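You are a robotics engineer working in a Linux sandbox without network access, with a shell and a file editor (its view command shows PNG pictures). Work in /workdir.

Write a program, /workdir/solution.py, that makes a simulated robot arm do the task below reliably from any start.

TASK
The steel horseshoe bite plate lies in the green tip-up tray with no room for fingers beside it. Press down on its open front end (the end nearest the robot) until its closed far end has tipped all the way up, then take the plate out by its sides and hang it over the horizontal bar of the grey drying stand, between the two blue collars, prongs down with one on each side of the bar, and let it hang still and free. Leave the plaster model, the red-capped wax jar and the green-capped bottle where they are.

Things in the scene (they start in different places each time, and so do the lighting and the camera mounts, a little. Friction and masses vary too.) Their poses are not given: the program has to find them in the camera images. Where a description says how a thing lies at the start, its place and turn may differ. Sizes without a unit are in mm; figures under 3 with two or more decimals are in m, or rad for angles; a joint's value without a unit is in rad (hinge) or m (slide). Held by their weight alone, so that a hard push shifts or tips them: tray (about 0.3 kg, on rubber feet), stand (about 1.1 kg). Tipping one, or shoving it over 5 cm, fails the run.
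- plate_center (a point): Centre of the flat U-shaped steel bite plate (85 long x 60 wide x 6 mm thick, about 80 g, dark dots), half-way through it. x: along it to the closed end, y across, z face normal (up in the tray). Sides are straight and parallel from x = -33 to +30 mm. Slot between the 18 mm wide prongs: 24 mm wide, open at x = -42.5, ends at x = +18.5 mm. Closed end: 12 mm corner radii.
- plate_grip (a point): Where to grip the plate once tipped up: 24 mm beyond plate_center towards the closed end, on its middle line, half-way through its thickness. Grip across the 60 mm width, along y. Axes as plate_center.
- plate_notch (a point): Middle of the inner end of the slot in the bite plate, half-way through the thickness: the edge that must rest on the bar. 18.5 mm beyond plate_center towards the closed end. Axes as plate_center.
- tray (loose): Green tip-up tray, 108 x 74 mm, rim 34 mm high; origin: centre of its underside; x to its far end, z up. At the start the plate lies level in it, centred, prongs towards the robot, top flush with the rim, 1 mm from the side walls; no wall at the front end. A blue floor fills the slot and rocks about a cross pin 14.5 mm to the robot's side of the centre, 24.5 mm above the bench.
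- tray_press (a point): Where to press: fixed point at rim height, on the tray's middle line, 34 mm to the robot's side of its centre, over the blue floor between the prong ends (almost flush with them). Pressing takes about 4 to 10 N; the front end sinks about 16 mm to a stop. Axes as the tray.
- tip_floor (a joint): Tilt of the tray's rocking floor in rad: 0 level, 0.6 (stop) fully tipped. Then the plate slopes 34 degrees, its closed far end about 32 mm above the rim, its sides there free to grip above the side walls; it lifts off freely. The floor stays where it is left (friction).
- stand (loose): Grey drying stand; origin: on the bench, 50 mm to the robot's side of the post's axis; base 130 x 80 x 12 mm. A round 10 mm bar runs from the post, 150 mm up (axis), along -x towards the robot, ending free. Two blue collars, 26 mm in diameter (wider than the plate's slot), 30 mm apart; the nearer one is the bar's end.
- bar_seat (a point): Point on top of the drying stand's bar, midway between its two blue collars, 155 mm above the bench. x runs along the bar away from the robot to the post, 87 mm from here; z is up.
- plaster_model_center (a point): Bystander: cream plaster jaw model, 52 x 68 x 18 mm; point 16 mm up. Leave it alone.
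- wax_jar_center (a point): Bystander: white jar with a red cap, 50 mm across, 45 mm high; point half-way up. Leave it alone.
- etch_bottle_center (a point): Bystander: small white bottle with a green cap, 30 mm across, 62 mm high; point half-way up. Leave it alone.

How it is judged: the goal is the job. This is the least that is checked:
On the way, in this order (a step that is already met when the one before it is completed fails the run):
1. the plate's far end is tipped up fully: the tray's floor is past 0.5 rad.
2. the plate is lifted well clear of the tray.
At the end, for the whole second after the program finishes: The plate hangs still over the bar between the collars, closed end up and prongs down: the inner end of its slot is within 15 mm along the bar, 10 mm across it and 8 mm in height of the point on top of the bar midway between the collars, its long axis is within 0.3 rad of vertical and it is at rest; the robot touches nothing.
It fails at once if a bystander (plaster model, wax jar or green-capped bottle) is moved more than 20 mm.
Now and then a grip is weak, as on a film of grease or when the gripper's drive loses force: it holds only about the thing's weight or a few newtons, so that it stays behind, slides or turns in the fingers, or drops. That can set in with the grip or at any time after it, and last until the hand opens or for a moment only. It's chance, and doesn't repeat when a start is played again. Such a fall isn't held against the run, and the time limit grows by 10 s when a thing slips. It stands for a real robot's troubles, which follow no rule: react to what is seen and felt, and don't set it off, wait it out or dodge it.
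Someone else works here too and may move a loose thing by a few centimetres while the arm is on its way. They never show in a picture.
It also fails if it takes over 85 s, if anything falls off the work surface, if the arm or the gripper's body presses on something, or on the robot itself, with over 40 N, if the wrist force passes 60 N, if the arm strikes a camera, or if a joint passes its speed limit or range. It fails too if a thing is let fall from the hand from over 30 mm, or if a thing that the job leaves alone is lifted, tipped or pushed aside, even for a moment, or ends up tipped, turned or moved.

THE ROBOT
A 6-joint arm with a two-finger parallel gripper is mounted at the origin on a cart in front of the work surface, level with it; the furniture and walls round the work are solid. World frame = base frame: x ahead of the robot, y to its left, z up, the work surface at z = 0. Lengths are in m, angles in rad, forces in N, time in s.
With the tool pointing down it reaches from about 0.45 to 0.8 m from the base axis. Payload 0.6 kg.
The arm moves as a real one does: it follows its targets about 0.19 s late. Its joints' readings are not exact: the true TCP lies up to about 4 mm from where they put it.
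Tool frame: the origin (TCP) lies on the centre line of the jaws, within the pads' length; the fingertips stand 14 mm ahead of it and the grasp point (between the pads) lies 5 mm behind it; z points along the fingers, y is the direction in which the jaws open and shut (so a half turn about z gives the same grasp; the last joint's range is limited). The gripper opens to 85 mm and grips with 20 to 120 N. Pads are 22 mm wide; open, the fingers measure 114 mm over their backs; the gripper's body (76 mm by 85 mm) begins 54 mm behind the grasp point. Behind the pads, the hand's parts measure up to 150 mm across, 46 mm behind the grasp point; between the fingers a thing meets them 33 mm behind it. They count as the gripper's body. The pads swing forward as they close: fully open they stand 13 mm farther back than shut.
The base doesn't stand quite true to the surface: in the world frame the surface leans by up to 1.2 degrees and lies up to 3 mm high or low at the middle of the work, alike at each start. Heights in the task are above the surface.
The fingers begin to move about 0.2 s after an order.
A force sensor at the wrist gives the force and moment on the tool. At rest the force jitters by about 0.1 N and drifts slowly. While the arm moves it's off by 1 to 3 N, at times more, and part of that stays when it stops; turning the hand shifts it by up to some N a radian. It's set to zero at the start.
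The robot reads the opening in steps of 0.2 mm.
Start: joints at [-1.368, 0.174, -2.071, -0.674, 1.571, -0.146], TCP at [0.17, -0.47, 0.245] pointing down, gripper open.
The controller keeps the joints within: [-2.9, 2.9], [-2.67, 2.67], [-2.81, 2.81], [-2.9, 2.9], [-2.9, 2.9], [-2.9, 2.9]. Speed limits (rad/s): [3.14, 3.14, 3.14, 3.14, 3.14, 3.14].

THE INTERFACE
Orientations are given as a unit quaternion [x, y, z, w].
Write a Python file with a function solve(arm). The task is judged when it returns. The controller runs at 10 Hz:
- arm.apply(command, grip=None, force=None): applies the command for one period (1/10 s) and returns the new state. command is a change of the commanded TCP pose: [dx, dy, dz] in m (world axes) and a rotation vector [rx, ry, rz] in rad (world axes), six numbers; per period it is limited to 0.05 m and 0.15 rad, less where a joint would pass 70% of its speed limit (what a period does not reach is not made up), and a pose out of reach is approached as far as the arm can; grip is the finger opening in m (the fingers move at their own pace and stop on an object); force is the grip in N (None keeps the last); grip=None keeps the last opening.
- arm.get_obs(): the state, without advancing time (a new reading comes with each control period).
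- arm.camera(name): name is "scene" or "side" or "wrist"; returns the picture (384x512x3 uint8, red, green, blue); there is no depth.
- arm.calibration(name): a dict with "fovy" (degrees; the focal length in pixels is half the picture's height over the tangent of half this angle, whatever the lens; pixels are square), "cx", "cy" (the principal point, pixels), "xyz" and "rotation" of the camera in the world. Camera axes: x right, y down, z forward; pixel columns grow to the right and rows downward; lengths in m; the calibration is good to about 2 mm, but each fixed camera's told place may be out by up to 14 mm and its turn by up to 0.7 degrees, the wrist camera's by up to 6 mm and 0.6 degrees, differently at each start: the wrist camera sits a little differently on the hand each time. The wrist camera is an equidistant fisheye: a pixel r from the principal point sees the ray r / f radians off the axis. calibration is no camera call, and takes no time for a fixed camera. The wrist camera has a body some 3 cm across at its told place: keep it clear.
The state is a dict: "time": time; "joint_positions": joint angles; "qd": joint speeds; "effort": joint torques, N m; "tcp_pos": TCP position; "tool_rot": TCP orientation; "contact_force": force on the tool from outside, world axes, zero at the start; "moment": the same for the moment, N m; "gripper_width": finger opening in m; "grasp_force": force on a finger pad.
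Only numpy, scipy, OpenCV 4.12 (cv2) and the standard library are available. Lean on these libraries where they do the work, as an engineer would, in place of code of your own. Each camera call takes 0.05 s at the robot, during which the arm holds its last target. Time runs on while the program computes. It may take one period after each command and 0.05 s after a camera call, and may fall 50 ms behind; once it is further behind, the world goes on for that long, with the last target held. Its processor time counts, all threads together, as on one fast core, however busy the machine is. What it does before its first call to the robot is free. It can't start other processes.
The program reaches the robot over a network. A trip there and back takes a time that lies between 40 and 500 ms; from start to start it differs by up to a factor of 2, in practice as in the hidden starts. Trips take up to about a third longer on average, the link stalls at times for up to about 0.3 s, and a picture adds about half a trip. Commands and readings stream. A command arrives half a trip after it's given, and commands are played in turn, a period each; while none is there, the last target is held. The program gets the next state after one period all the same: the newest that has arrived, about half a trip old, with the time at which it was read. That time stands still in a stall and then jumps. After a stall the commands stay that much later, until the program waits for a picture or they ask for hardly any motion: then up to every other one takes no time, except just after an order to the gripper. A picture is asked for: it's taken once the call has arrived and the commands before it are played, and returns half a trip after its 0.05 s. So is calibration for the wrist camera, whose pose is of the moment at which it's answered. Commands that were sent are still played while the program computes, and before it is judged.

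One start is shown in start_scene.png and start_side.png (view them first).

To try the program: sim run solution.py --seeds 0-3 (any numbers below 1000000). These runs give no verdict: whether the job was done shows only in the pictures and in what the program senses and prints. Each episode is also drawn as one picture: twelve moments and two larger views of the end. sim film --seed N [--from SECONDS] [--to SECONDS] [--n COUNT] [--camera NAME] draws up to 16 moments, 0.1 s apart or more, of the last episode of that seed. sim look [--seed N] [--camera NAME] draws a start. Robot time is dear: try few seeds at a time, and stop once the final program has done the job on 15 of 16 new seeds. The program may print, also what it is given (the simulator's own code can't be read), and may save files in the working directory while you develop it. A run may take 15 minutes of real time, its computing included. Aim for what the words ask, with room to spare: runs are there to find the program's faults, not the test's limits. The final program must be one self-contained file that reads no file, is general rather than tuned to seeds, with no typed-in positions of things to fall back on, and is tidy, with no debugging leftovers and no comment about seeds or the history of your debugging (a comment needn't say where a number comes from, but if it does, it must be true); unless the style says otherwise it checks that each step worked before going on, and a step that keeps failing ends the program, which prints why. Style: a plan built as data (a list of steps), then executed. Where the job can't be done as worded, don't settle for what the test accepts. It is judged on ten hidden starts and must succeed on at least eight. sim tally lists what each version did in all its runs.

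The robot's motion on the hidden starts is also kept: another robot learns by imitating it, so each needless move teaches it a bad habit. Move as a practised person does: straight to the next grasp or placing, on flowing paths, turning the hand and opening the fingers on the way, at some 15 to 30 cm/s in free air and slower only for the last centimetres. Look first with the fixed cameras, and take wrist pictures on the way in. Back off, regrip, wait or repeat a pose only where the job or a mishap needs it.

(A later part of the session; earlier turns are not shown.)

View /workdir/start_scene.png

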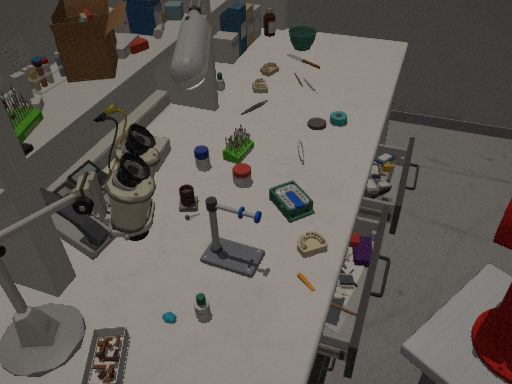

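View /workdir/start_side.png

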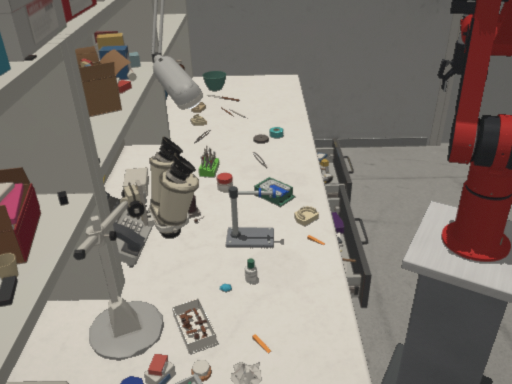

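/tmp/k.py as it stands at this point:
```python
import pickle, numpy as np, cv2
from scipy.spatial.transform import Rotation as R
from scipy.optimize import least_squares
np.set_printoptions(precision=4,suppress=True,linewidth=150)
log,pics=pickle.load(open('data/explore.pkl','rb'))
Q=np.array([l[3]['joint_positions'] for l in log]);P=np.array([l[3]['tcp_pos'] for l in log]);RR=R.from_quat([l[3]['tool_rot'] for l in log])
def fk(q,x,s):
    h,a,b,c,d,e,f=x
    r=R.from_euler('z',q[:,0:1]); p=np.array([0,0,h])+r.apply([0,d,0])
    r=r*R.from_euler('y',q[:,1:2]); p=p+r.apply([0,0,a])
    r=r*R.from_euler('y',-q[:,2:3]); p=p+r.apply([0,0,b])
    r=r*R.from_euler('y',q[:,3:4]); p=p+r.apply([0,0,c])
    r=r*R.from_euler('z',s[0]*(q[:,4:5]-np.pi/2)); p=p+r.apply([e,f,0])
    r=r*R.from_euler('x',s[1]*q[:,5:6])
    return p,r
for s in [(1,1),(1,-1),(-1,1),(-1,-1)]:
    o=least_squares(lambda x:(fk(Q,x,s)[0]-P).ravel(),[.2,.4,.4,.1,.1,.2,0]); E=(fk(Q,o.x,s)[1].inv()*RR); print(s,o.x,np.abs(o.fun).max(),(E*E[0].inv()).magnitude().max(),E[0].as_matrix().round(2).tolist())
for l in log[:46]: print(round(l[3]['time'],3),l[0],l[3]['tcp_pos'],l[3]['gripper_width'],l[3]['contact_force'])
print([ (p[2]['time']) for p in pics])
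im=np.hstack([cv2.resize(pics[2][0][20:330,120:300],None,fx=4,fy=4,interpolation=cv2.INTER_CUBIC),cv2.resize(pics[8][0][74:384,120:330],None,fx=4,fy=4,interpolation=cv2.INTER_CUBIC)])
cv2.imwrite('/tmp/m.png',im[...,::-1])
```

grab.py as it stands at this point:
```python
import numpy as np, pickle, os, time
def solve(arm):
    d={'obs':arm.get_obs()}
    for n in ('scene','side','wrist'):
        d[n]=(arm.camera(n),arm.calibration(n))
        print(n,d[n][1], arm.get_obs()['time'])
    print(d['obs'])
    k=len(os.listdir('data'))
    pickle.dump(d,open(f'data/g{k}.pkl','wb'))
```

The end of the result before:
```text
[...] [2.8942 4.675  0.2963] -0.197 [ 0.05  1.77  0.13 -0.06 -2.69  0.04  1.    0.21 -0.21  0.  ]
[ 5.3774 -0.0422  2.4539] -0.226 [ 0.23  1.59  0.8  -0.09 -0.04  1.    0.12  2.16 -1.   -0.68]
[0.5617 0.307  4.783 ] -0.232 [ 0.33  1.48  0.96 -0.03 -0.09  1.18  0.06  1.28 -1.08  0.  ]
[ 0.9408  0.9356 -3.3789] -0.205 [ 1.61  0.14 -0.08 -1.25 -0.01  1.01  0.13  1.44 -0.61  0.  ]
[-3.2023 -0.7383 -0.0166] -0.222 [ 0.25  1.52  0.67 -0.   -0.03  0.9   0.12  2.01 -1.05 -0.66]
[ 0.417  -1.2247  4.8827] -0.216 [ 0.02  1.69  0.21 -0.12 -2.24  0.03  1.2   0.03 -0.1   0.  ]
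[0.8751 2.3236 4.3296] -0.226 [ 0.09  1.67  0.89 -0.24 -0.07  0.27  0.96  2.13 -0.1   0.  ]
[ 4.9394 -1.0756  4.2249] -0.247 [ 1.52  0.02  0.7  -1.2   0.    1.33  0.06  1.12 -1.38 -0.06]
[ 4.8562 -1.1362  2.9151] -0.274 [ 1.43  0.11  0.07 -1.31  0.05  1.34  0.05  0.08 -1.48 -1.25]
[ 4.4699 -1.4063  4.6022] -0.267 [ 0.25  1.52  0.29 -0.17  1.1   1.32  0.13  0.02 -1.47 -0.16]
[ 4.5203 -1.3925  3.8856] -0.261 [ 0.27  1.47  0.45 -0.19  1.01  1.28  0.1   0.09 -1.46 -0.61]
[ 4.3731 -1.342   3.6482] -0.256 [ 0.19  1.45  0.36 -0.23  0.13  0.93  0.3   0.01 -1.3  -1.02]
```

```bash
cd /workdir; cat > /tmp/f2.py <<'E'
exec(open('/tmp/f.py').read().split('def fit')[0])
data=[]
for k,tip in ((3,.001),(4,.009),(5,.009),(6,.009),(8,.009),(1,.014),(2,.014)):
    im,c,o=pics[k]
    Rt=R.from_quat(o['tool_rot']); c=dict(c,xyz=Rt.inv().apply(c['xyz']-o['tcp_pos'])+[.0046,-.0013,.0038],rotation=(Rt.inv()*R.from_quat(c['rotation'])).as_quat())
    P,T,D=edges(o['gripper_width']/2,tip); u=proj(c,P); t=proj(c,P+T*.01)-u; n=t[:,::-1]*[1,-1]; n/=np.linalg.norm(n,axis=1)[:,None]; n*=np.sign(((proj(c,P+D*.001)-u)*n).sum(1))[:,None]
    g=cv2.GaussianBlur(im.astype('f4').mean(2),(0,0),.6); S=lambda u:map_coordinates(g,u.T[::-1],order=1)
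    kk=np.arange(-4,4.01,.25); pr=np.array([S(u+n*(s-.5))-S(u+n*(s+.5)) for s in kk]); wt=np.clip(pr-pr.max(0)*.6,0,None)+1e-9; off=(wt*kk[:,None]).sum(0)/wt.sum(0)
    print(k,np.median(off.reshape(10,10),1).round(2),np.median(pr.max(0).reshape(10,10),1).round())
    ok=pr.max(0)>3
    if tip>.01: ok&=np.isin(np.arange(100)//10%5,(0,1,4))
    data.append((c,o['gripper_width']/2,tip,u+n*off[:,None],n,ok))
def res(x):
    out=[]
    for c,w,tip,u,n,ok in data:
        P,T,D=edges(w,tip+(x[5] if tip==.009 else x[6] if tip==.001 else 0),x[3],x[4]); e=np.arange(100)//10%5
        P[(e==2)|(e==3),1]+=np.sign(P[(e==2)|(e==3),1])*x[7]
        out.append(((proj(c,P-x[:3])-u)*n).sum(1)*ok)
    return np.concatenate(out)
r=least_squares(res,[0,0,0,.0013,.0075,0,0,0],loss='cauchy',f_scale=.3,x_scale=.001); print(r.x*1000); print(np.median(r.fun.reshape(-1,10,10),2).round(2))
E
python3 /tmp/f2.py
```

```text
3 [-0.96 -0.69 -0.66  0.89 -0.55 -1.3  -0.11 -0.54  1.53  0.79] [20. 19. 62. 20. 43. 20. 19. 65. 64. 49.]
4 [-0.46 -1.27 -0.01  0.37 -0.6  -1.29 -0.09  0.31  1.45  0.68] [17. 16. 50. 54. 10. 17. 16. 29. 55. 42.]
5 [-0.44 -1.26 -0.24  0.38 -1.07 -1.25 -0.13 -0.18  1.44  0.54] [19. 18. 45. 49.  5. 20. 18. 48. 50. 33.]
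6 [-0.34 -1.34 -0.29  0.39 -0.6  -1.19 -0.05 -0.16  1.46  0.46] [25. 24. 44. 22. 23. 25. 23. 33. 47. 26.]
8 [-0.32 -1.27 -0.27  0.37 -0.66 -1.15 -0.02 -0.16  1.41  0.45] [31. 31. 49. 52. 19. 32. 30. 51. 41. 20.]
1 [ 0.37 -0.75  3.45 -0.19  0.15 -1.05 -0.65  3.   -0.86  0.14] [17. 15.  0.  1. 41. 18. 16. 16.  1. 39.]
2 [ 0.37 -0.8   1.55 -0.12  0.14 -1.05 -0.64  2.99  1.15  0.16] [17. 15.  1.  1. 39. 18. 16. 16.  1. 38.]
[-0.5351  0.1205  1.1291  1.5244  6.9252  0.8431  0.7716  0.2198]
[[ 0.39 -0.35  0.98 -0.45  0.02  0.04  0.16  1.4  -0.42 -1.29]
 [ 0.08  0.02  0.24 -0.09 -0.02  0.1   0.    0.45 -0.42 -1.27]
 [ 0.07 -0.01  0.47 -0.1   0.45  0.04  0.03  0.94 -0.41 -1.13]
 [-0.03  0.04  0.51 -0.09 -0.01 -0.02 -0.01  0.92 -0.43 -1.05]
 [-0.05  0.03  0.49 -0.08  0.04 -0.04 -0.04  0.92 -0.39 -1.04]
 [-0.32 -0.93  0.    0.    0.02  0.06  0.13  0.    0.    0.03]
 [-0.31 -0.87  0.    0.    0.03  0.07  0.12  0.    0.    0.01]]
```

```bash
cd /workdir; cat > /tmp/f3.py <<'E'
exec(open('/tmp/f2.py').read().split('def res')[0])
def res(x):
    out=[]
    for c,w,tip,u,n,ok in data:
        P,T,D=edges(w,tip+(x[5] if tip==.009 else x[6] if tip==.001 else 0),x[3],x[4]); e=np.arange(100)//10%5
        P[(e==2)|(e==3),1]+=np.sign(P[(e==2)|(e==3),1])*x[7]
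        if tip>.01: P[:,1]+=np.sign(P[:,1])*x[11]
        P[e==2,2]+=x[12]; P[e==3,0]+=x[13]
        out.append(((proj(c,R.from_rotvec(x[8:11]).apply(P)-x[:3])-u)*n).sum(1)*ok)
    return np.concatenate(out+[x[8:11]/.005*.3])
r=least_squares(res,[0,0,0,.0013,.0075,0,0,0,0,0,0,0,0,0],loss='cauchy',f_scale=.3,x_scale=.001); print(r.x*1000); print(np.median(r.fun[:-3].reshape(-1,10,10),2).round(2))
E
python3 /tmp/f3.py
```

```text
3 [-0.96 -0.69 -0.66  0.89 -0.55 -1.3  -0.11 -0.54  1.53  0.79] [20. 19. 62. 20. 43. 20. 19. 65. 64. 49.]
4 [-0.46 -1.27 -0.01  0.37 -0.6  -1.29 -0.09  0.31  1.45  0.68] [17. 16. 50. 54. 10. 17. 16. 29. 55. 42.]
5 [-0.44 -1.26 -0.24  0.38 -1.07 -1.25 -0.13 -0.18  1.44  0.54] [19. 18. 45. 49.  5. 20. 18. 48. 50. 33.]
6 [-0.34 -1.34 -0.29  0.39 -0.6  -1.19 -0.05 -0.16  1.46  0.46] [25. 24. 44. 22. 23. 25. 23. 33. 47. 26.]
8 [-0.32 -1.27 -0.27  0.37 -0.66 -1.15 -0.02 -0.16  1.41  0.45] [31. 31. 49. 52. 19. 32. 30. 51. 41. 20.]
1 [ 0.37 -0.75  3.45 -0.19  0.15 -1.05 -0.65  3.   -0.86  0.14] [17. 15.  0.  1. 41. 18. 16. 16.  1. 39.]
2 [ 0.37 -0.8   1.55 -0.12  0.14 -1.05 -0.64  2.99  1.15  0.16] [17. 15.  1.  1. 39. 18. 16. 16.  1. 38.]
[-0.8255  0.1434  1.622   1.4351  6.7964  0.2182  0.1838  0.228   8.9362 -1.6422 -2.9188 -0.0018  3.1074  0.3551]
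[[ 0.06 -0.    0.03  0.15 -0.02  0.05 -0.03  0.16 -0.04 -0.03]
 [ 0.08  0.07 -0.32  0.04  0.14  0.02 -0.08 -0.41  0.   -0.22]
 [ 0.04  0.05 -0.08  0.04  0.6  -0.04 -0.03  0.09  0.01 -0.07]
 [-0.02  0.1  -0.03  0.16  0.13 -0.08 -0.09  0.07 -0.01 -0.01]
 [-0.03  0.1  -0.03  0.09  0.19 -0.11 -0.13  0.07  0.01  0.02]
 [-0.02 -1.28  0.    0.   -0.02 -0.04  0.03  0.    0.    0.09]
 [ 0.   -1.23  0.    0.   -0.02 -0.02  0.02  0.    0.    0.07]]
```

```bash
cd /workdir; cat > /tmp/c.py <<'E'
exec(open('/tmp/d.py').read().split('def dots')[0])
A=np.linspace(0,2*np.pi,24,endpoint=False); DIR=np.c_[np.cos(A),np.sin(A)]
B=np.linspace(0,2*np.pi,48,endpoint=False)
data=[]
for k in (6,7,8):
    im,c,o=pics[k]; Rt=R.from_quat(o['tool_rot']); dr=R.from_rotvec([.0089,-.0016,-.0029])
    x=dr.inv().apply(Rt.inv().apply(c['xyz']-o['tcp_pos'])+[.0046-.0008,-.0013+.00014,.0038+.0016]); c=dict(c,xyz=o['tcp_pos']+Rt.apply(x),rotation=(Rt*dr.inv()*Rt.inv()*R.from_quat(c['rotation'])).as_quat())
    f=im.astype('f4'); b=f[...,2]-(f[...,0]+f[...,1])/2-np.abs(f[...,1]-f[...,0])*.0
    h=cv2.cvtColor(im,cv2.COLOR_RGB2HSV); m=((h[...,0]>103)&(h[...,0]<120)&(h[...,1]>110)&(h[...,2]>30)).astype('u1')
    N,l,s,ce=cv2.connectedComponentsWithStats(m); out=[]
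    for i in range(1,N):
        if 180<ce[i][0]<270 and ce[i][1]>200 and s[i,4]>50:
            near=cv2.dilate((l==i).astype('u1'),np.ones((5,5)))>0; lev=np.median(b[l==i]); bg=np.median(b[(cv2.dilate(near.astype('u1'),np.ones((5,5)))>0)&~near])
            up=cv2.resize(np.where(near,b,bg).astype('f4'),None,fx=4,fy=4,interpolation=cv2.INTER_LINEAR); p=(np.argwhere(up>(lev+bg)/2)[:,::-1]+.5)/4-.5
            out.append((p@DIR.T).max(0)+.1); print(k,ce[i],lev,bg)
    data.append((c,out))
def res(x):
    out=[]
    for c,sup in data:
        for (a,b),s in zip(((.015,.015+x[4]),(-.015,-.015-x[5])),sup):
            P=np.array([(e,x[6]*np.cos(t),x[6]*np.sin(t)) for e in (a,b) for t in B]); out.append((proj(c,R.from_euler('z',x[3]).apply(P)+x[:3])@DIR.T).max(0)-s)
    return np.concatenate(out)
r=least_squares(res,[.44,.366,.15,.18,.005,.007,.013],loss='soft_l1',f_scale=.3,x_scale=.001); print(r.x*1000); print(r.fun.reshape(-1,24).round(1))
x0=r.x; all_=data
for d in all_:
    data=[d]; print(least_squares(lambda x:res(np.r_[x,x0[4:]]),x0[:4],loss='soft_l1',f_scale=.3,x_scale=.001).x*1000)
E
python3 /tmp/c.py
```

```text
6 [223.6624 244.8599] 75.0 7.0
6 [222.84   284.9829] 48.0 1.0
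7 [216.1107 236.7786] 72.5 6.5
7 [214.7988 288.3251] 73.5 0.5
8 [217.7474 269.6562] 63.75 5.0
8 [213.2984 319.3834] 71.0 7.5
[452.2317 374.8193 152.29   163.4987   5.2476   6.6022  11.0475]
[[-0.2  0.4  0.9  1.3  1.4  1.3  1.3  0.8  0.7  0.5  0.1 -0.5 -1.1 -0.8 -0.4 -0.1 -0.1 -0.2 -0.3  0.2  0.6  0.8  0.6  0.3]
 [-0.5 -0.1  0.2  0.3  0.3  0.1  0.1  0.2 -0.  -0.3 -0.7 -1.1 -1.5 -1.1 -0.5 -0.2  0.   0.2  0.2  0.   0.2  0.3  0.1 -0.1]
 [-0.7 -0.1  0.4  0.8  0.9  0.9  1.4  0.9  0.8  0.7  0.3 -0.2 -0.8 -0.4  0.2  0.3  0.3  0.1 -0.1  0.3  0.7  0.6  0.3 -0.2]
 [-0.3 -0.2  0.   0.2  0.2  0.1 -0.4  0.5  1.2  1.2  0.9  0.4 -0.2  0.5  1.2  1.8  1.8  1.3  0.2  0.6  0.8  0.9  0.6  0.2]
 [-1.7 -0.9 -0.7 -0.5 -0.4 -0.3  0.3  0.3  0.   0.3  0.1 -0.4 -0.8 -0.8 -0.1  0.2 -0.2 -0.4 -0.1 -0.4 -0.3 -0.4 -0.7 -1.1]
 [-0.6 -0.4 -0.3 -0.3 -0.3 -0.4 -0.4 -0.4 -0.3  0.1  0.1 -0.1 -0.3  0.3  0.9  1.   0.4 -0.2 -0.1  0.   0.4  0.6  0.2 -0.2]]
[452.2921 375.0536 154.1729 166.4754]
[452.2655 374.8641 151.4069 168.8483]
[451.6904 374.2593 154.089  157.7302]
```

```bash
cd /workdir; cat > /tmp/c2.py <<'E'
exec(open('/tmp/c.py').read().split('def res')[0])
def model(x,a,b): return R.from_euler('z',x[3]).apply(np.array([(e,x[6]*np.cos(t),x[6]*np.sin(t)) for e in (a,b) for t in B]))+x[:3]
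def res(x):
    return np.concatenate([(proj(c,model(x,a,b))@DIR.T).max(0)-s for c,sup in data for (a,b),s in zip(((x[7],x[7]+x[4]),(-x[7],-x[7]-x[5])),sup)])
r=least_squares(res,[.44,.366,.15,.18,.005,.007,.013,.015],loss='soft_l1',f_scale=.3,x_scale=.001); print(r.x*1000); print(r.fun.reshape(-1,24).round(1))
out=[]
for k,(c,_) in zip((6,7,8),data):
    S=10; big=cv2.resize(pics[k][0][220:335,185:250],None,fx=S,fy=S,interpolation=cv2.INTER_CUBIC); x=r.x
    for a,b in ((x[7],x[7]+x[4]),(-x[7],-x[7]-x[5])):
        for p in (proj(c,model(x,a,b))-[185,220]+.5)*S: cv2.circle(big,tuple(p.astype(int)),1,(255,0,0))
    out.append(big)
cv2.imwrite('/tmp/m.png',np.hstack(out)[...,::-1])
E
python3 /tmp/c2.py
```

View /tmp/m.png

```text
6 [223.6624 244.8599] 75.0 7.0
6 [222.84   284.9829] 48.0 1.0
7 [216.1107 236.7786] 72.5 6.5
7 [214.7988 288.3251] 73.5 0.5
8 [217.7474 269.6562] 63.75 5.0
8 [213.2984 319.3834] 71.0 7.5
[452.4357 375.0099 151.3267 165.5659   4.3704   5.9684  11.3183  15.6746]
[[-0.1  0.3  0.6  0.7  0.7  0.5  0.4  0.1  0.1  0.1 -0.1 -0.4 -0.7 -0.5 -0.2  0.1  0.  -0.2 -0.4  0.2  0.7  0.8  0.7  0.4]
 [-0.3  0.1  0.3  0.3  0.2 -0.1 -0.2  0.1 -0.1 -0.3 -0.6 -0.9 -1.2 -0.9 -0.5 -0.3 -0.2 -0.2 -0.3 -0.3 -0.1  0.2  0.1  0. ]
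 [-0.5 -0.2  0.1  0.2  0.1 -0.1  0.3 -0.1  0.   0.2  0.1 -0.2 -0.5 -0.   0.5  0.5  0.3  0.1 -0.2  0.3  0.7  0.7  0.4 -0.1]
 [-0.   0.   0.1  0.1  0.  -0.1 -0.8  0.2  1.1  1.2  1.   0.6  0.1  0.7  1.2  1.6  1.4  0.8 -0.3  0.2  0.5  0.7  0.6  0.4]
 [-1.5 -0.8 -0.8 -0.8 -0.8 -0.8 -0.2 -0.2 -0.4  0.1  0.1 -0.3 -0.5 -0.5  0.1  0.2 -0.3 -0.7 -0.4 -0.7 -0.5 -0.5 -0.7 -1. ]
 [-0.3 -0.   0.   0.  -0.1 -0.3 -0.3 -0.2 -0.1  0.3  0.3  0.2 -0.1  0.4  0.8  0.6 -0.2 -1.  -1.  -0.8 -0.2  0.2  0.  -0.2]]
```

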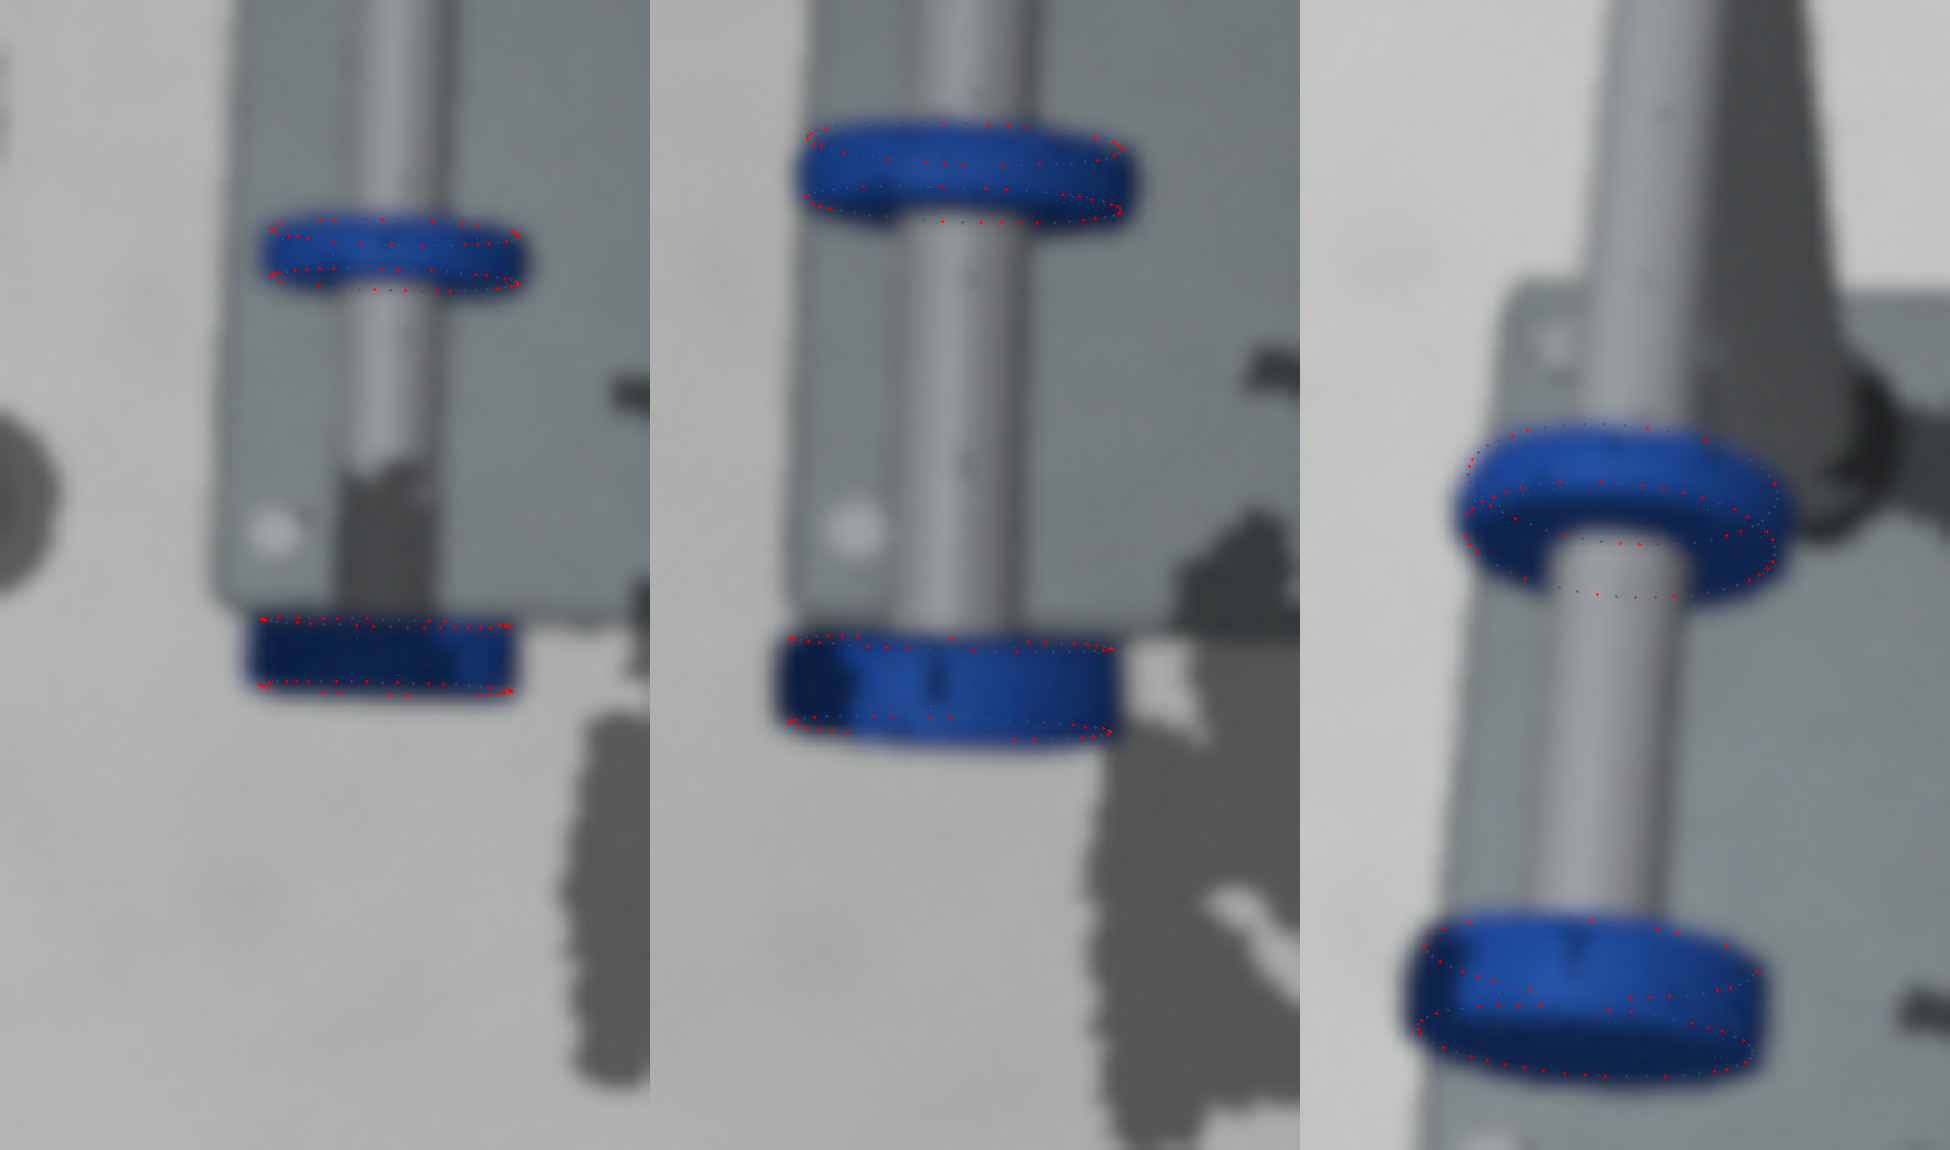

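```bash
cd /workdir; cat > percep.py <<'E'
"""Tip the bite plate up in its tray, take it out and hang it on the drying stand.

The fixed cameras find the tray and the stand roughly.  The wrist camera, whose mount is
first measured against the finger pads, finds the plate by its dots and the bar by its collars.
The job itself is the list PLAN at the end of this file.  Units are m, rad, N and s.
"""
from dataclasses import dataclass, replace
from typing import Callable, NamedTuple

import cv2
import numpy as np
from scipy.ndimage import map_coordinates
from scipy.optimize import least_squares
from scipy.spatial import cKDTree
from scipy.spatial.transform import Rotation
from scipy.special import comb

cv2.setNumThreads(1)

MM = 1e-3
UP = np.array([0.0, 0.0, 1.0])

# Plate, in the axes of plate_center.
PLATE_WIDTH = 60 * MM
PLATE_GRIP = np.array([24, 0, 0]) * MM
PLATE_NOTCH = np.array([18.5, 0, 0]) * MM
PLATE_TIPS = np.array([-42.5, 0, 0]) * MM
PLATE_DOTS = np.array([(x, y, 3) for y in (21, -21) for x in (8, -4, -16, -28)]
                      + [(30, y, 3) for y in (14, 0, -14)]) * MM

# Tray, in its own axes.
RIM_HEIGHT = 34 * MM
PLATE_IN_TRAY = np.array([0, 0, 31]) * MM
TRAY_PRESS = np.array([-34, 0, 34]) * MM
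TRAY_PIN = np.array([-14.5, 0, 24.5]) * MM
FULL_TILT = 0.6

# Stand, in the axes of bar_seat.
SEAT_HEIGHT = 155 * MM
BAR_RADIUS = 5 * MM
COLLAR_RADIUS = 13 * MM
COLLAR_FACES = np.array([(15, 21), (-23, -15)]) * MM
POST_DISTANCE = 87 * MM

# Hand.
PAD_HALF_WIDTH = 11 * MM


# ---------------------------------------------------------------- geometry

class Pose(NamedTuple):
    pos: np.ndarray
    rot: Rotation

    def __matmul__(self, other):
        return Pose(self.at(other.pos), self.rot * other.rot)

    def at(self, points):
        """Points given in this frame, in the outer frame."""
        return self.pos + np.asarray(points) @ self.rot.as_matrix().T

    def inv(self):
        back = self.rot.inv()
        return Pose(-back.apply(self.pos), back)

    def axis(self, index):
        return self.rot.as_matrix()[:, index]

    def shifted(self, offset):
        return Pose(self.pos + offset, self.rot)

    @property
    def yaw(self):
        """Heading of the frame, read from its y axis so that it holds at any slope."""
        y = self.axis(1)
        return np.arctan2(-y[0], y[1])

    @property
    def slope(self):
        """Angle by which the x axis rises."""
        return np.arctan2(self.axis(0)[2], self.axis(2)[2])


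def heading(yaw, slope=0.0):
    """Frame turned by yaw, with its x axis raised by slope."""
    return Rotation.from_euler("ZY", [yaw, -slope])


def hand_rot(yaw, pitch):
    """Fingers down, camera ahead; a positive pitch swings the fingertips forward."""
    return heading(yaw, pitch) * Rotation.from_euler("x", np.pi)


def fingertip_z(width):
    """How far the fingertips stand ahead of the TCP: the pads swing on 57 mm links."""
    return -42.7 * MM + np.sqrt((57 * MM) ** 2 - (width / 2 - 6.2 * MM) ** 2)


@dataclass
class View:
    """A picture with the camera that took it."""
    image: np.ndarray
    pose: Pose
    focal: float
    centre: np.ndarray
    fisheye: bool

    @classmethod
    def of(cls, image, calibration, fisheye=False):
        focal = image.shape[0] / 2 / np.tan(np.radians(calibration["fovy"]) / 2)
        pose = Pose(np.array(calibration["xyz"]), Rotation.from_quat(calibration["rotation"]))
        return cls(image, pose, focal, np.array([calibration["cx"], calibration["cy"]]), fisheye)

    def project(self, points):
        p = (points - self.pose.pos) @ self.pose.rot.as_matrix()
        if not self.fisheye:
            return self.centre + self.focal * p[..., :2] / p[..., 2:]
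        radius = np.hypot(p[..., :1], p[..., 1:2]) + 1e-12
        return self.centre + self.focal * np.arctan2(radius, p[..., 2:]) * p[..., :2] / radius

    def normalise(self, pixels):
        """Pixels as points on the camera's plane z = 1."""
        xy = (pixels - self.centre) / self.focal
        if not self.fisheye:
            return xy
        angle = np.linalg.norm(xy, axis=-1, keepdims=True) + 1e-12
        return xy * np.tan(angle) / angle

    def on_level(self, pixels, height):
        """Where the rays of the pixels meet the level plane at a height."""
        xy = self.normalise(pixels)
        rays = self.pose.rot.apply(np.c_[xy, np.ones(len(xy))])
        return self.pose.pos + rays * (height - self.pose.pos[2]) / rays[:, 2:]


def sample(image, pixels):
    return map_coordinates(image, [pixels[..., 1], pixels[..., 0]], order=1, mode="nearest")


def smooth(image, sigma=0.6):
    return cv2.GaussianBlur(image.astype(np.float32), (0, 0), sigma)


def snap_to_edges(grey, pixels, normals, reach):
    """Move pixels along their normals to the steepest darkening; also tell which found one."""
    steps = np.arange(-reach - 0.5, reach + 0.51, 0.25)
    profile = sample(grey, pixels + steps[:, None, None] * normals)
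    drop = profile[:-4] - profile[4:]
    peak = drop.max(0)
    weight = np.clip(drop - 0.6 * peak, 0, None) + 1e-9
    offset = steps[2:-2] @ weight / weight.sum(0)
    return pixels + offset[:, None] * normals, peak > 3


def blue_mask(image):
    return cv2.inRange(cv2.cvtColor(image, cv2.COLOR_RGB2HSV), (102, 105, 25), (118, 255, 255)) // 255


def green_mask(image):
    return cv2.inRange(cv2.cvtColor(image, cv2.COLOR_RGB2HSV), (62, 60, 12), (88, 255, 200)) // 255


# ---------------------------------------------------------------- fixed cameras

def search_bench(view, anchor, features):
    """Best upright pose of a thing that has a blue point at `anchor`, and its score from 0 to 1.

    Each feature is a map with values from 0 to 1 and the thing's points at which it should be 1.
    """
    spots = view.on_level(np.argwhere(blue_mask(view.image))[:, ::-1], anchor[2])
    reach = np.hypot(spots[:, 0], spots[:, 1])
    spots = spots[(reach > 0.35) & (reach < 0.85) & (spots[:, 0] > 0.2)]
    spots = np.unique(np.round(spots / (4 * MM)), axis=0) * 4 * MM
    if not len(spots):
        return None, 0.0
    spots[:, 2] = anchor[2]
    yaws = np.arctan2(spots[:, 1], spots[:, 0])[:, None] + np.linspace(-1.3, 1.3, 27)
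    turns = Rotation.from_euler("z", yaws.reshape(-1, 1)).as_matrix()
    origins = np.repeat(spots, yaws.shape[1], axis=0) - turns @ anchor
    score = np.ones(len(origins))
    alive = np.arange(len(origins))
    for values, points in features:
        world = origins[alive, None] + np.array(points) * MM @ turns[alive].transpose(0, 2, 1)
        score[alive] *= sample(values, view.project(world)).mean(1)
        alive = alive[score[alive] > 0.03]
    best = score.argmax()
    return Pose(origins[best], Rotation.from_matrix(turns[best])), score[best] ** (1 / len(features))


def spot_tray(view):
    blue, green = smooth(blue_mask(view.image)), smooth(green_mask(view.image))
    slot = [(x, y, 34) for x in range(-38, 15, 10) for y in (-7, 7)]
    prongs = [(x, y, 34) for x in (-30, -10, 10, 30) for y in (-21, 21)] + [(30, 0, 34)]
    rim = [(x, y, 32) for x in (-35, -10, 15, 45) for y in (-35, 35)] + [(50, y, 32) for y in (-20, 0, 20)]
    return search_bench(view, np.array([-12 * MM, 0, RIM_HEIGHT]),
                        [(blue, slot), (green, rim), (1 - np.maximum(blue, green), prongs)])


def spot_seat(view):
    blue = smooth(blue_mask(view.image))
    grey = smooth(view.image.max(2))
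    shade = grey / cv2.dilate(grey, np.ones((25, 25), np.uint8))
    height = (SEAT_HEIGHT - BAR_RADIUS) / MM
    near, far = ([(x, 0, height + 9), (x, 9, height), (x, -9, height)] for x in (-19, 18))
    bar = [(x, 0, height) for x in (-2, 2, 40, 55)]
    cap = [(87, 0, z) for z in (height, height + 8)]
    post = [(87, 0, z) for z in range(20, 140, 15)]
    foot, score = search_bench(view, np.array([-19, 0, height]) * MM, [
        (blue, far), (blue, near), (1 - blue, bar),
        (np.clip((0.7 - shade) / 0.3, 0, 1), cap), (np.clip((0.9 - shade) / 0.25, 0, 1), post)])
    return foot and foot.shifted(SEAT_HEIGHT * UP), score


# ---------------------------------------------------------------- wrist camera mount

def pad_edges(width):
    """Points on the pads' edges in the tool frame, with each edge's direction and its dark side."""
    edges = [((11, 1.43, -2), (11, 1.43, -34), (0, -1, 0)),     # grey flank against the black lining
             ((11, 2, 0), (11, 6.3, 0), (0, 0, -1))]            # the flank's tip
    if width > 20 * MM:
        edges += [((11, 6.8, -9), (11, 6.8, -34), (0, 1, 0)),   # grey flank against the finger
                  ((-10.7, 0.2, -2), (-10.7, 0.2, -25), (0, 1, 0))]   # the lining's far edge
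    rows = [(point, np.subtract(end, start) / 30, dark)
            for start, end, dark in edges for point in np.linspace(start, end, 8)]
    points, along, dark = np.array(rows).transpose(1, 0, 2) * MM
    points = points + [0, width / 2, fingertip_z(width)]
    return [np.vstack([part, part * [1, -1, 1]]) for part in (points, along, dark)]


def fit_mount(pad_views):
    """The wrist camera's pose on the hand, from (view posed in the tool frame, opening) pairs."""
    told = pad_views[0][0]
    greys, points, normals = [], [], []
    for view, width in pad_views:
        edge, along, dark = pad_edges(width)
        pixels = told.project(edge)
        normal = (told.project(edge + along) - pixels)[:, ::-1] * [1, -1]
        normal *= np.sign(np.sum((told.project(edge + dark) - pixels) * normal, axis=1, keepdims=True))
        greys.append(smooth(view.image.mean(2), 0.7))
        points.append(edge)
        normals.append(normal / np.linalg.norm(normal, axis=1, keepdims=True))

    shifts = np.mgrid[-8:9, -8:9, -8:9:2].reshape(3, -1).T * MM
    shifts = shifts[np.linalg.norm(shifts, axis=1) < 8.5 * MM]
    contrast = 0
    for grey, edge, normal in zip(greys, points, normals):
        pixels = told.project(edge[::2] - shifts[:, None])
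        light, dark = sample(grey, pixels - 1.5 * normal[::2]), sample(grey, pixels + 1.5 * normal[::2])
        contrast = contrast + np.clip((light - dark) / (light + dark + 5), -0.1, 0.3).sum(1)

    def camera(x):
        return replace(told, pose=Pose(told.pose.pos + x[:3] * MM,
                                       Rotation.from_rotvec(x[3:] * 0.005) * told.pose.rot))

    x = np.r_[shifts[contrast.argmax()] / MM, 0, 0, 0]
    edge, normal = np.vstack(points), np.vstack(normals)
    for reach in (2.5, 1.5):
        snapped = [snap_to_edges(g, camera(x).project(p), n, reach) for g, p, n in zip(greys, points, normals)]
        pixels, found = (np.concatenate(part) for part in zip(*snapped))
        fit = least_squares(
            lambda x: np.r_[np.sum((camera(x).project(edge) - pixels) * normal, axis=1)[found], 0.4 * x[3:]],
            x, loss="cauchy", f_scale=0.4, max_nfev=12)
        x = fit.x
    agreed = np.sum(np.abs(fit.fun[:-3]) < 0.6) / len(edge)
    return camera(x).pose, agreed


# ---------------------------------------------------------------- plate

def find_dots(image):
    """Centres of small spots that are darker than all round them."""
    grey = smooth(image[..., 0])
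    around = cv2.morphologyEx(grey, cv2.MORPH_CLOSE, np.ones((13, 13), np.uint8))
    depth = 1 - grey / (around + 1)
    dots = []
    for level in (0.42, 0.3, 0.2):
        count, labels, stats, _ = cv2.connectedComponentsWithStats((depth > level).astype(np.uint8))
        for label in np.flatnonzero((stats[:, 2:4].max(1) < 15) & (stats[:, 4] > 2)
                                    & (stats[:, 4] > 0.45 * stats[:, 2] * stats[:, 3])):
            x, y, w, h, _ = stats[label]
            box = np.s_[y:y + h, x:x + w]
            rows, columns = np.nonzero(labels[box] == label)
            weight = depth[box][rows, columns] - level
            if around[y, x] > 35:
                dots.append([x + columns @ weight / weight.sum(), y + rows @ weight / weight.sum()])
    dots = np.array(dots).reshape(-1, 2)
    repeats = cKDTree(dots).query_pairs(2.0, output_type="ndarray")[:, 1]
    return np.delete(dots, repeats, axis=0)


def guess_dot_layouts(dots, count=12):
    """Likely places of the plate's dots in the picture: three in a row and one more fix each guess."""
    tree = cKDTree(dots)
    pairs = tree.query_pairs(40, output_type="ndarray")
    a, b = np.vstack([pairs, pairs[:, ::-1]]).T
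    spacing = np.linalg.norm(dots[b] - dots[a], axis=1)
    miss, c = tree.query(2 * dots[b] - dots[a])
    in_row = (miss < 0.6 + 0.1 * spacing) & (spacing > 3)
    guesses = []
    for first, last, step in zip(dots[a[in_row]], dots[c[in_row]], spacing[in_row]):
        others = dots[tree.query_ball_point(first, min(10 * step, 170))]
        for start in (0, 1):
            local = PLATE_DOTS[:, :2] - PLATE_DOTS[start, :2]
            along = first + np.outer(local[:, 0] / local[start + 2, 0], last - first)
            for facing in (4 + start, 6 + start, 10):
                across = (others - along[facing]) / local[facing, 1]
                wide = np.abs(across @ [last[1] - first[1], first[0] - last[0]]) * 12 * MM > 0.4 * step ** 2
                guesses.append(along + local[:, 1:] * across[wide, None])
    if not guesses:
        return []
    guesses = np.concatenate(guesses)
    size = np.linalg.norm(guesses[:, 0] - guesses[:, 1], axis=1, keepdims=True)
    miss = tree.query(guesses, distance_upper_bound=12)[0]
    return guesses[np.argsort(np.minimum(miss / size, 0.35).sum(1))[:count]]


def locate_plate(view, near, radius):
    """Pose of the plate within `radius` of `near`, its z axis on the side that is seen, or None."""
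    dots = find_dots(view.image)
    window = view.focal * (radius + 50 * MM) / np.linalg.norm(near - view.pose.pos)
    dots = dots[np.linalg.norm(dots - view.project(near), axis=1) < window]
    if len(dots) < 7:
        return None
    tree, flat = cKDTree(dots), view.normalise(dots)
    best, best_score = None, 0.0
    for layout in guess_dot_layouts(dots):
        along, across = layout[0] - layout[3], layout[0] - layout[4]
        if along[0] * across[1] - along[1] * across[0] > 0:
            layout = layout[[4, 5, 6, 7, 0, 1, 2, 3, 10, 9, 8]]
        for tolerance in (0.1 * np.linalg.norm(along), 2.0, 1.0):
            miss, index = tree.query(layout)
            seen = miss < tolerance
            if len(set(index[seen])) < 7 or min(seen[:4].sum(), seen[4:8].sum(), seen[8:].sum()) < 1:
                break
            model, marks = PLATE_DOTS[seen], flat[index[seen]]
            _, turn, shift = cv2.solvePnP(model, marks, np.eye(3), None, flags=cv2.SOLVEPNP_SQPNP)
            turn, shift = cv2.solvePnPRefineLM(model, marks, np.eye(3), None, turn, shift)
            plate = view.pose @ Pose(shift.ravel(), Rotation.from_rotvec(turn.ravel()))
            layout = view.project(plate.at(PLATE_DOTS))
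        else:
            score = np.clip(1 - tree.query(layout)[0] ** 2, 0, 1).sum()
            if score > max(best_score, 6) and np.linalg.norm(plate.pos - near) < radius:
                best, best_score = plate, score
    return best


# ---------------------------------------------------------------- bar

def collar_outlines(view, seat):
    """Points on the collars' outlines in the seat's frame, and the inward normals in the picture."""
    angles = np.linspace(0, 2 * np.pi, 36, endpoint=False)
    ring = np.c_[COLLAR_RADIUS * np.cos(angles), COLLAR_RADIUS * np.sin(angles) - BAR_RADIUS]
    points, normals = [], []
    for faces in COLLAR_FACES:
        rims = np.vstack([np.c_[np.full(len(ring), x), ring] for x in faces])
        pixels = view.project(seat.at(rims))
        hull = cv2.convexHull(pixels.astype(np.float32), returnPoints=False).ravel()
        hull = np.r_[hull, hull[0]]
        sides = np.diff(pixels[hull], axis=0)
        run = np.r_[0, np.cumsum(np.linalg.norm(sides, axis=1))]
        at = (np.arange(48) + 0.5) / 48 * run[-1]
        side = sides[np.searchsorted(run, at) - 1]
        points.append(np.column_stack([np.interp(at, run, rims[hull, k]) for k in range(3)]))
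        normals.append(side[:, ::-1] * [-1, 1] / np.linalg.norm(side, axis=1, keepdims=True))
    return np.vstack(points), np.vstack(normals)


def locate_seat(view, guess, radius):
    """Pose of bar_seat within `radius` of the guess, from the two blue collars, or None."""
    blue = blue_mask(view.image)
    _, _, stats, centres = cv2.connectedComponentsWithStats(blue)
    centres = centres[1:][stats[1:, 4] > 25]
    if len(centres) < 2:
        return None
    spots = view.on_level(centres, guess.pos[2] - BAR_RADIUS)
    spots = spots[np.linalg.norm(spots - guess.pos, axis=1) < radius + 25 * MM]
    spacing = COLLAR_FACES[0].mean() - COLLAR_FACES[1].mean()
    pairs = [(np.linalg.norm(far - near - spacing * guess.axis(0)), near, far) for near in spots for far in spots]
    miss, near, far = min(pairs, key=lambda pair: pair[0], default=(np.inf, None, None))
    if miss > 0.6 * spacing:
        return None

    def seat(x):
        return Pose(x[:3] * MM, heading(x[3] / 50))

    red, blue = smooth(view.image[..., 0]), smooth(blue)
    x = np.r_[((near + far) / 2 + BAR_RADIUS * UP) / MM, 50 * np.arctan2(*(far - near)[1::-1])]
    for reach in (4.0, 2.0, 1.5):
        points, normals = collar_outlines(view, seat(x))
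        pixels, found = snap_to_edges(red, view.project(seat(x).at(points)), normals, reach)
        found &= (sample(blue, pixels + 2 * normals) > 0.5) & (sample(blue, pixels - 2.5 * normals) < 0.5)
        if found.reshape(2, -1).mean(1).min() < 0.3:
            return None
        fit = least_squares(lambda x: np.sum((view.project(seat(x).at(points)) - pixels) * normals, axis=1)[found],
                            x, loss="soft_l1", f_scale=0.4, max_nfev=10)
        x = fit.x
    return seat(x) if np.median(np.abs(fit.fun)) < 0.6 else None
E
cat > /tmp/t.py <<'E'
import sys; sys.path.insert(0,'/workdir')
from percep import *
import pickle,time
np.set_printoptions(precision=4,suppress=True,linewidth=150)
def tv(im,c,o):
    v=View.of(im,c,True); tcp=Pose(o['tcp_pos'],Rotation.from_quat(o['tool_rot'])); return replace(v,pose=tcp.inv()@v.pose),tcp
for k in range(8):
    d=pickle.load(open(f'data/g{k}.pkl','rb'))
    for n in ('scene','side'):
        v=View.of(*d[n]); t=time.process_time(); a,s=spot_tray(v); b,s2=spot_seat(v); print(k,n,a.pos,round(a.yaw,2),round(s,2),b.pos,round(b.yaw,2),round(s2,2),round(time.process_time()-t,3))
    v,_=tv(*d['wrist'],d['obs']); t=time.process_time(); m,ag=fit_mount([(v,d['obs']['gripper_width'])]); print('   ',(m.pos-v.pose.pos)*1000,(m.rot*v.pose.rot.inv()).as_rotvec(),ag,time.process_time()-t)
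log,pics=pickle.load(open('data/explore.pkl','rb'))
d=pickle.load(open(f'data/g0.pkl','rb')); v0,_=tv(*d['wrist'],d['obs'])
for L in ([1],[3],[4],[8],[1,3,8],[2]):
    m,ag=fit_mount([(v0,.0854)]+[(tv(*pics[k])[0],pics[k][2]['gripper_width']) for k in L]); print(L,(m.pos-v0.pose.pos)*1000,(m.rot*v0.pose.rot.inv()).as_rotvec(),ag)
for k,p in enumerate(pics):
    v,tcp=tv(*p); v=replace(v,pose=tcp@m); t=time.process_time(); pl=locate_plate(v,np.array([.6,.03,.03]),.08); t=time.process_time()-t
    print(k,pl and (pl.pos,pl.yaw,pl.slope,pl.axis(2)),t)
    if k>5: t=time.process_time(); s=locate_seat(v,Pose(np.array([.44,.36,.155]),heading(.2)),.07); print('  ',s and (s.pos,s.yaw),time.process_time()-t)
E
OMP_NUM_THREADS=1 python3 /tmp/t.py
```

```text
0 scene [0.5953 0.0279 0.    ] -0.35 0.75 [0.4466 0.3679 0.155 ] 0.2 0.81 0.044
0 side [0.5838 0.074  0.    ] -0.17 0.66 [0.4348 0.399  0.155 ] 0.16 0.91 0.034
    [ 2.875  -0.801   7.1604] [-0.0133  0.002   0.0184] 0.859375 0.028793333999999948
1 scene [0.4824 0.166  0.    ] 0.53 0.86 [0.4513 0.2713 0.155 ] 0.64 0.98 0.048
1 side [0.4778 0.1589 0.    ] 0.61 0.68 [0.4451 0.2682 0.155 ] 0.45 0.87 0.03
    [2.8713 4.6454 2.6408] [ 0.0001  0.0029 -0.0012] 0.796875 0.030424095000000095
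2 scene [ 0.4599  0.1014 -0.    ] 0.12 0.91 [0.5062 0.3335 0.155 ] 0.29 0.99 0.055
2 side [0.4879 0.1054 0.    ] 0.12 0.72 [0.5303 0.3413 0.155 ] 0.28 0.93 0.029
    [4.1396 1.6428 5.106 ] [-0.0031  0.0009  0.0174] 0.828125 0.030256559999999988
3 scene [0.5152 0.0363 0.    ] 0.36 0.91 [0.5639 0.1664 0.155 ] 0.58 0.98 0.046
3 side [0.5184 0.018  0.    ] 0.52 0.71 [0.5723 0.1458 0.155 ] 0.54 0.84 0.029
    [0.0258 0.0449 5.3027] [-0.0022  0.0019 -0.002 ] 0.859375 0.02751541699999982
4 scene [ 0.6391 -0.0047  0.    ] -0.4 0.79 [0.4948 0.2599 0.155 ] 0.68 0.94 0.038
4 side [0.6267 0.0187 0.    ] -0.46 0.41 [0.4876 0.2749 0.155 ] 0.61 0.75 0.027
    [-0.826   2.1223  0.5638] [-0.0029  0.0007  0.0187] 0.828125 0.030575943999999966
5 scene [ 0.5792 -0.0362  0.    ] -0.36 0.89 [0.4463 0.277  0.155 ] 0.27 0.98 0.054
5 side [ 0.5673 -0.028   0.    ] -0.34 0.71 [0.4377 0.279  0.155 ] 0.37 0.94 0.025
    [-3.9023 -0.301   1.6292] [-0.0043  0.001   0.0074] 0.828125 0.02853985399999992
6 scene [0.5718 0.014  0.    ] -0.17 0.78 [0.5087 0.3101 0.155 ] 0.84 0.94 0.04
6 side [0.5558 0.014  0.    ] -0.17 0.7 [0.4992 0.3034 0.155 ] 0.64 0.92 0.032
    [-0.329   0.1153  9.9885] [-0.0093  0.0009  0.0219] 0.84375 0.031491469000000105
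7 scene [0.5551 0.0514 0.    ] -0.4 0.85 [0.4736 0.2512 0.155 ] 0.39 0.9 0.037
7 side [0.5509 0.0796 0.    ] 1.32 0.37 [0.4991 0.2476 0.155 ] 0.65 0.95 0.035
    [-0.546   4.2168  6.2925] [-0.0014  0.005   0.0202] 0.84375 0.028937316000000157
[1] [ 4.0729 -1.9901  5.5547] [-0.0078 -0.0027  0.0014] 0.8854166666666666
[3] [ 3.7982 -2.0435  5.5367] [-0.0089 -0.0008  0.0022] 0.8828125
[4] [ 4.0892 -1.8963  5.8371] [-0.0083 -0.0036  0.003 ] 0.8828125
[8] [ 3.9432 -1.9586  5.4192] [-0.0078 -0.0017  0.0019] 0.8984375
[1, 3, 8] [ 4.1529 -2.0788  5.763 ] [-0.009 -0.004  0.002] 0.9196428571428571
[2] [ 4.0714 -1.9859  5.549 ] [-0.0077 -0.0026  0.0014] 0.8958333333333334
0 (array([0.6084, 0.0325, 0.0268]), np.float64(-0.2826794783653278), np.float64(-0.032982865451840614), array([0.0364, 0.007 , 0.9993])) 0.017373325999999967
1 (array([0.6112, 0.0333, 0.0253]), np.float64(-0.29083353723320715), np.float64(-0.007607118041665167), array([ 0.0072, -0.0023,  1.    ])) 0.04861506400000004
2 (array([0.6112, 0.033 , 0.0253]), np.float64(-0.2920965786739955), np.float64(-0.018449623969148937), array([0.0208, 0.0052, 0.9998])) 0.04369367299999993
3 None 0.03291020099999997
4 (array([0.6111, 0.0328, 0.0256]), np.float64(-0.29228417190182493), np.float64(-0.0192685849375776), array([0.0214, 0.0042, 0.9998])) 0.031311892000000174
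5 (array([0.6118, 0.0323, 0.0247]), np.float64(-0.2919679862342248), np.float64(-0.06299798073483835), array([ 0.0543, -0.0379,  0.9978])) 0.06971800299999997
6 None 0.007404388000000317
   (array([0.4521, 0.3764, 0.1448]), np.float64(0.15978223075918685)) 0.01240188100000017
7 None 0.007587887000000126
   (array([0.4522, 0.3761, 0.1468]), np.float64(0.15916261074100546)) 0.010683924999999928
8 None 0.00725345899999974
   (array([0.4548, 0.3769, 0.1449]), np.float64(0.15273848696967424)) 0.010527367999999981
```

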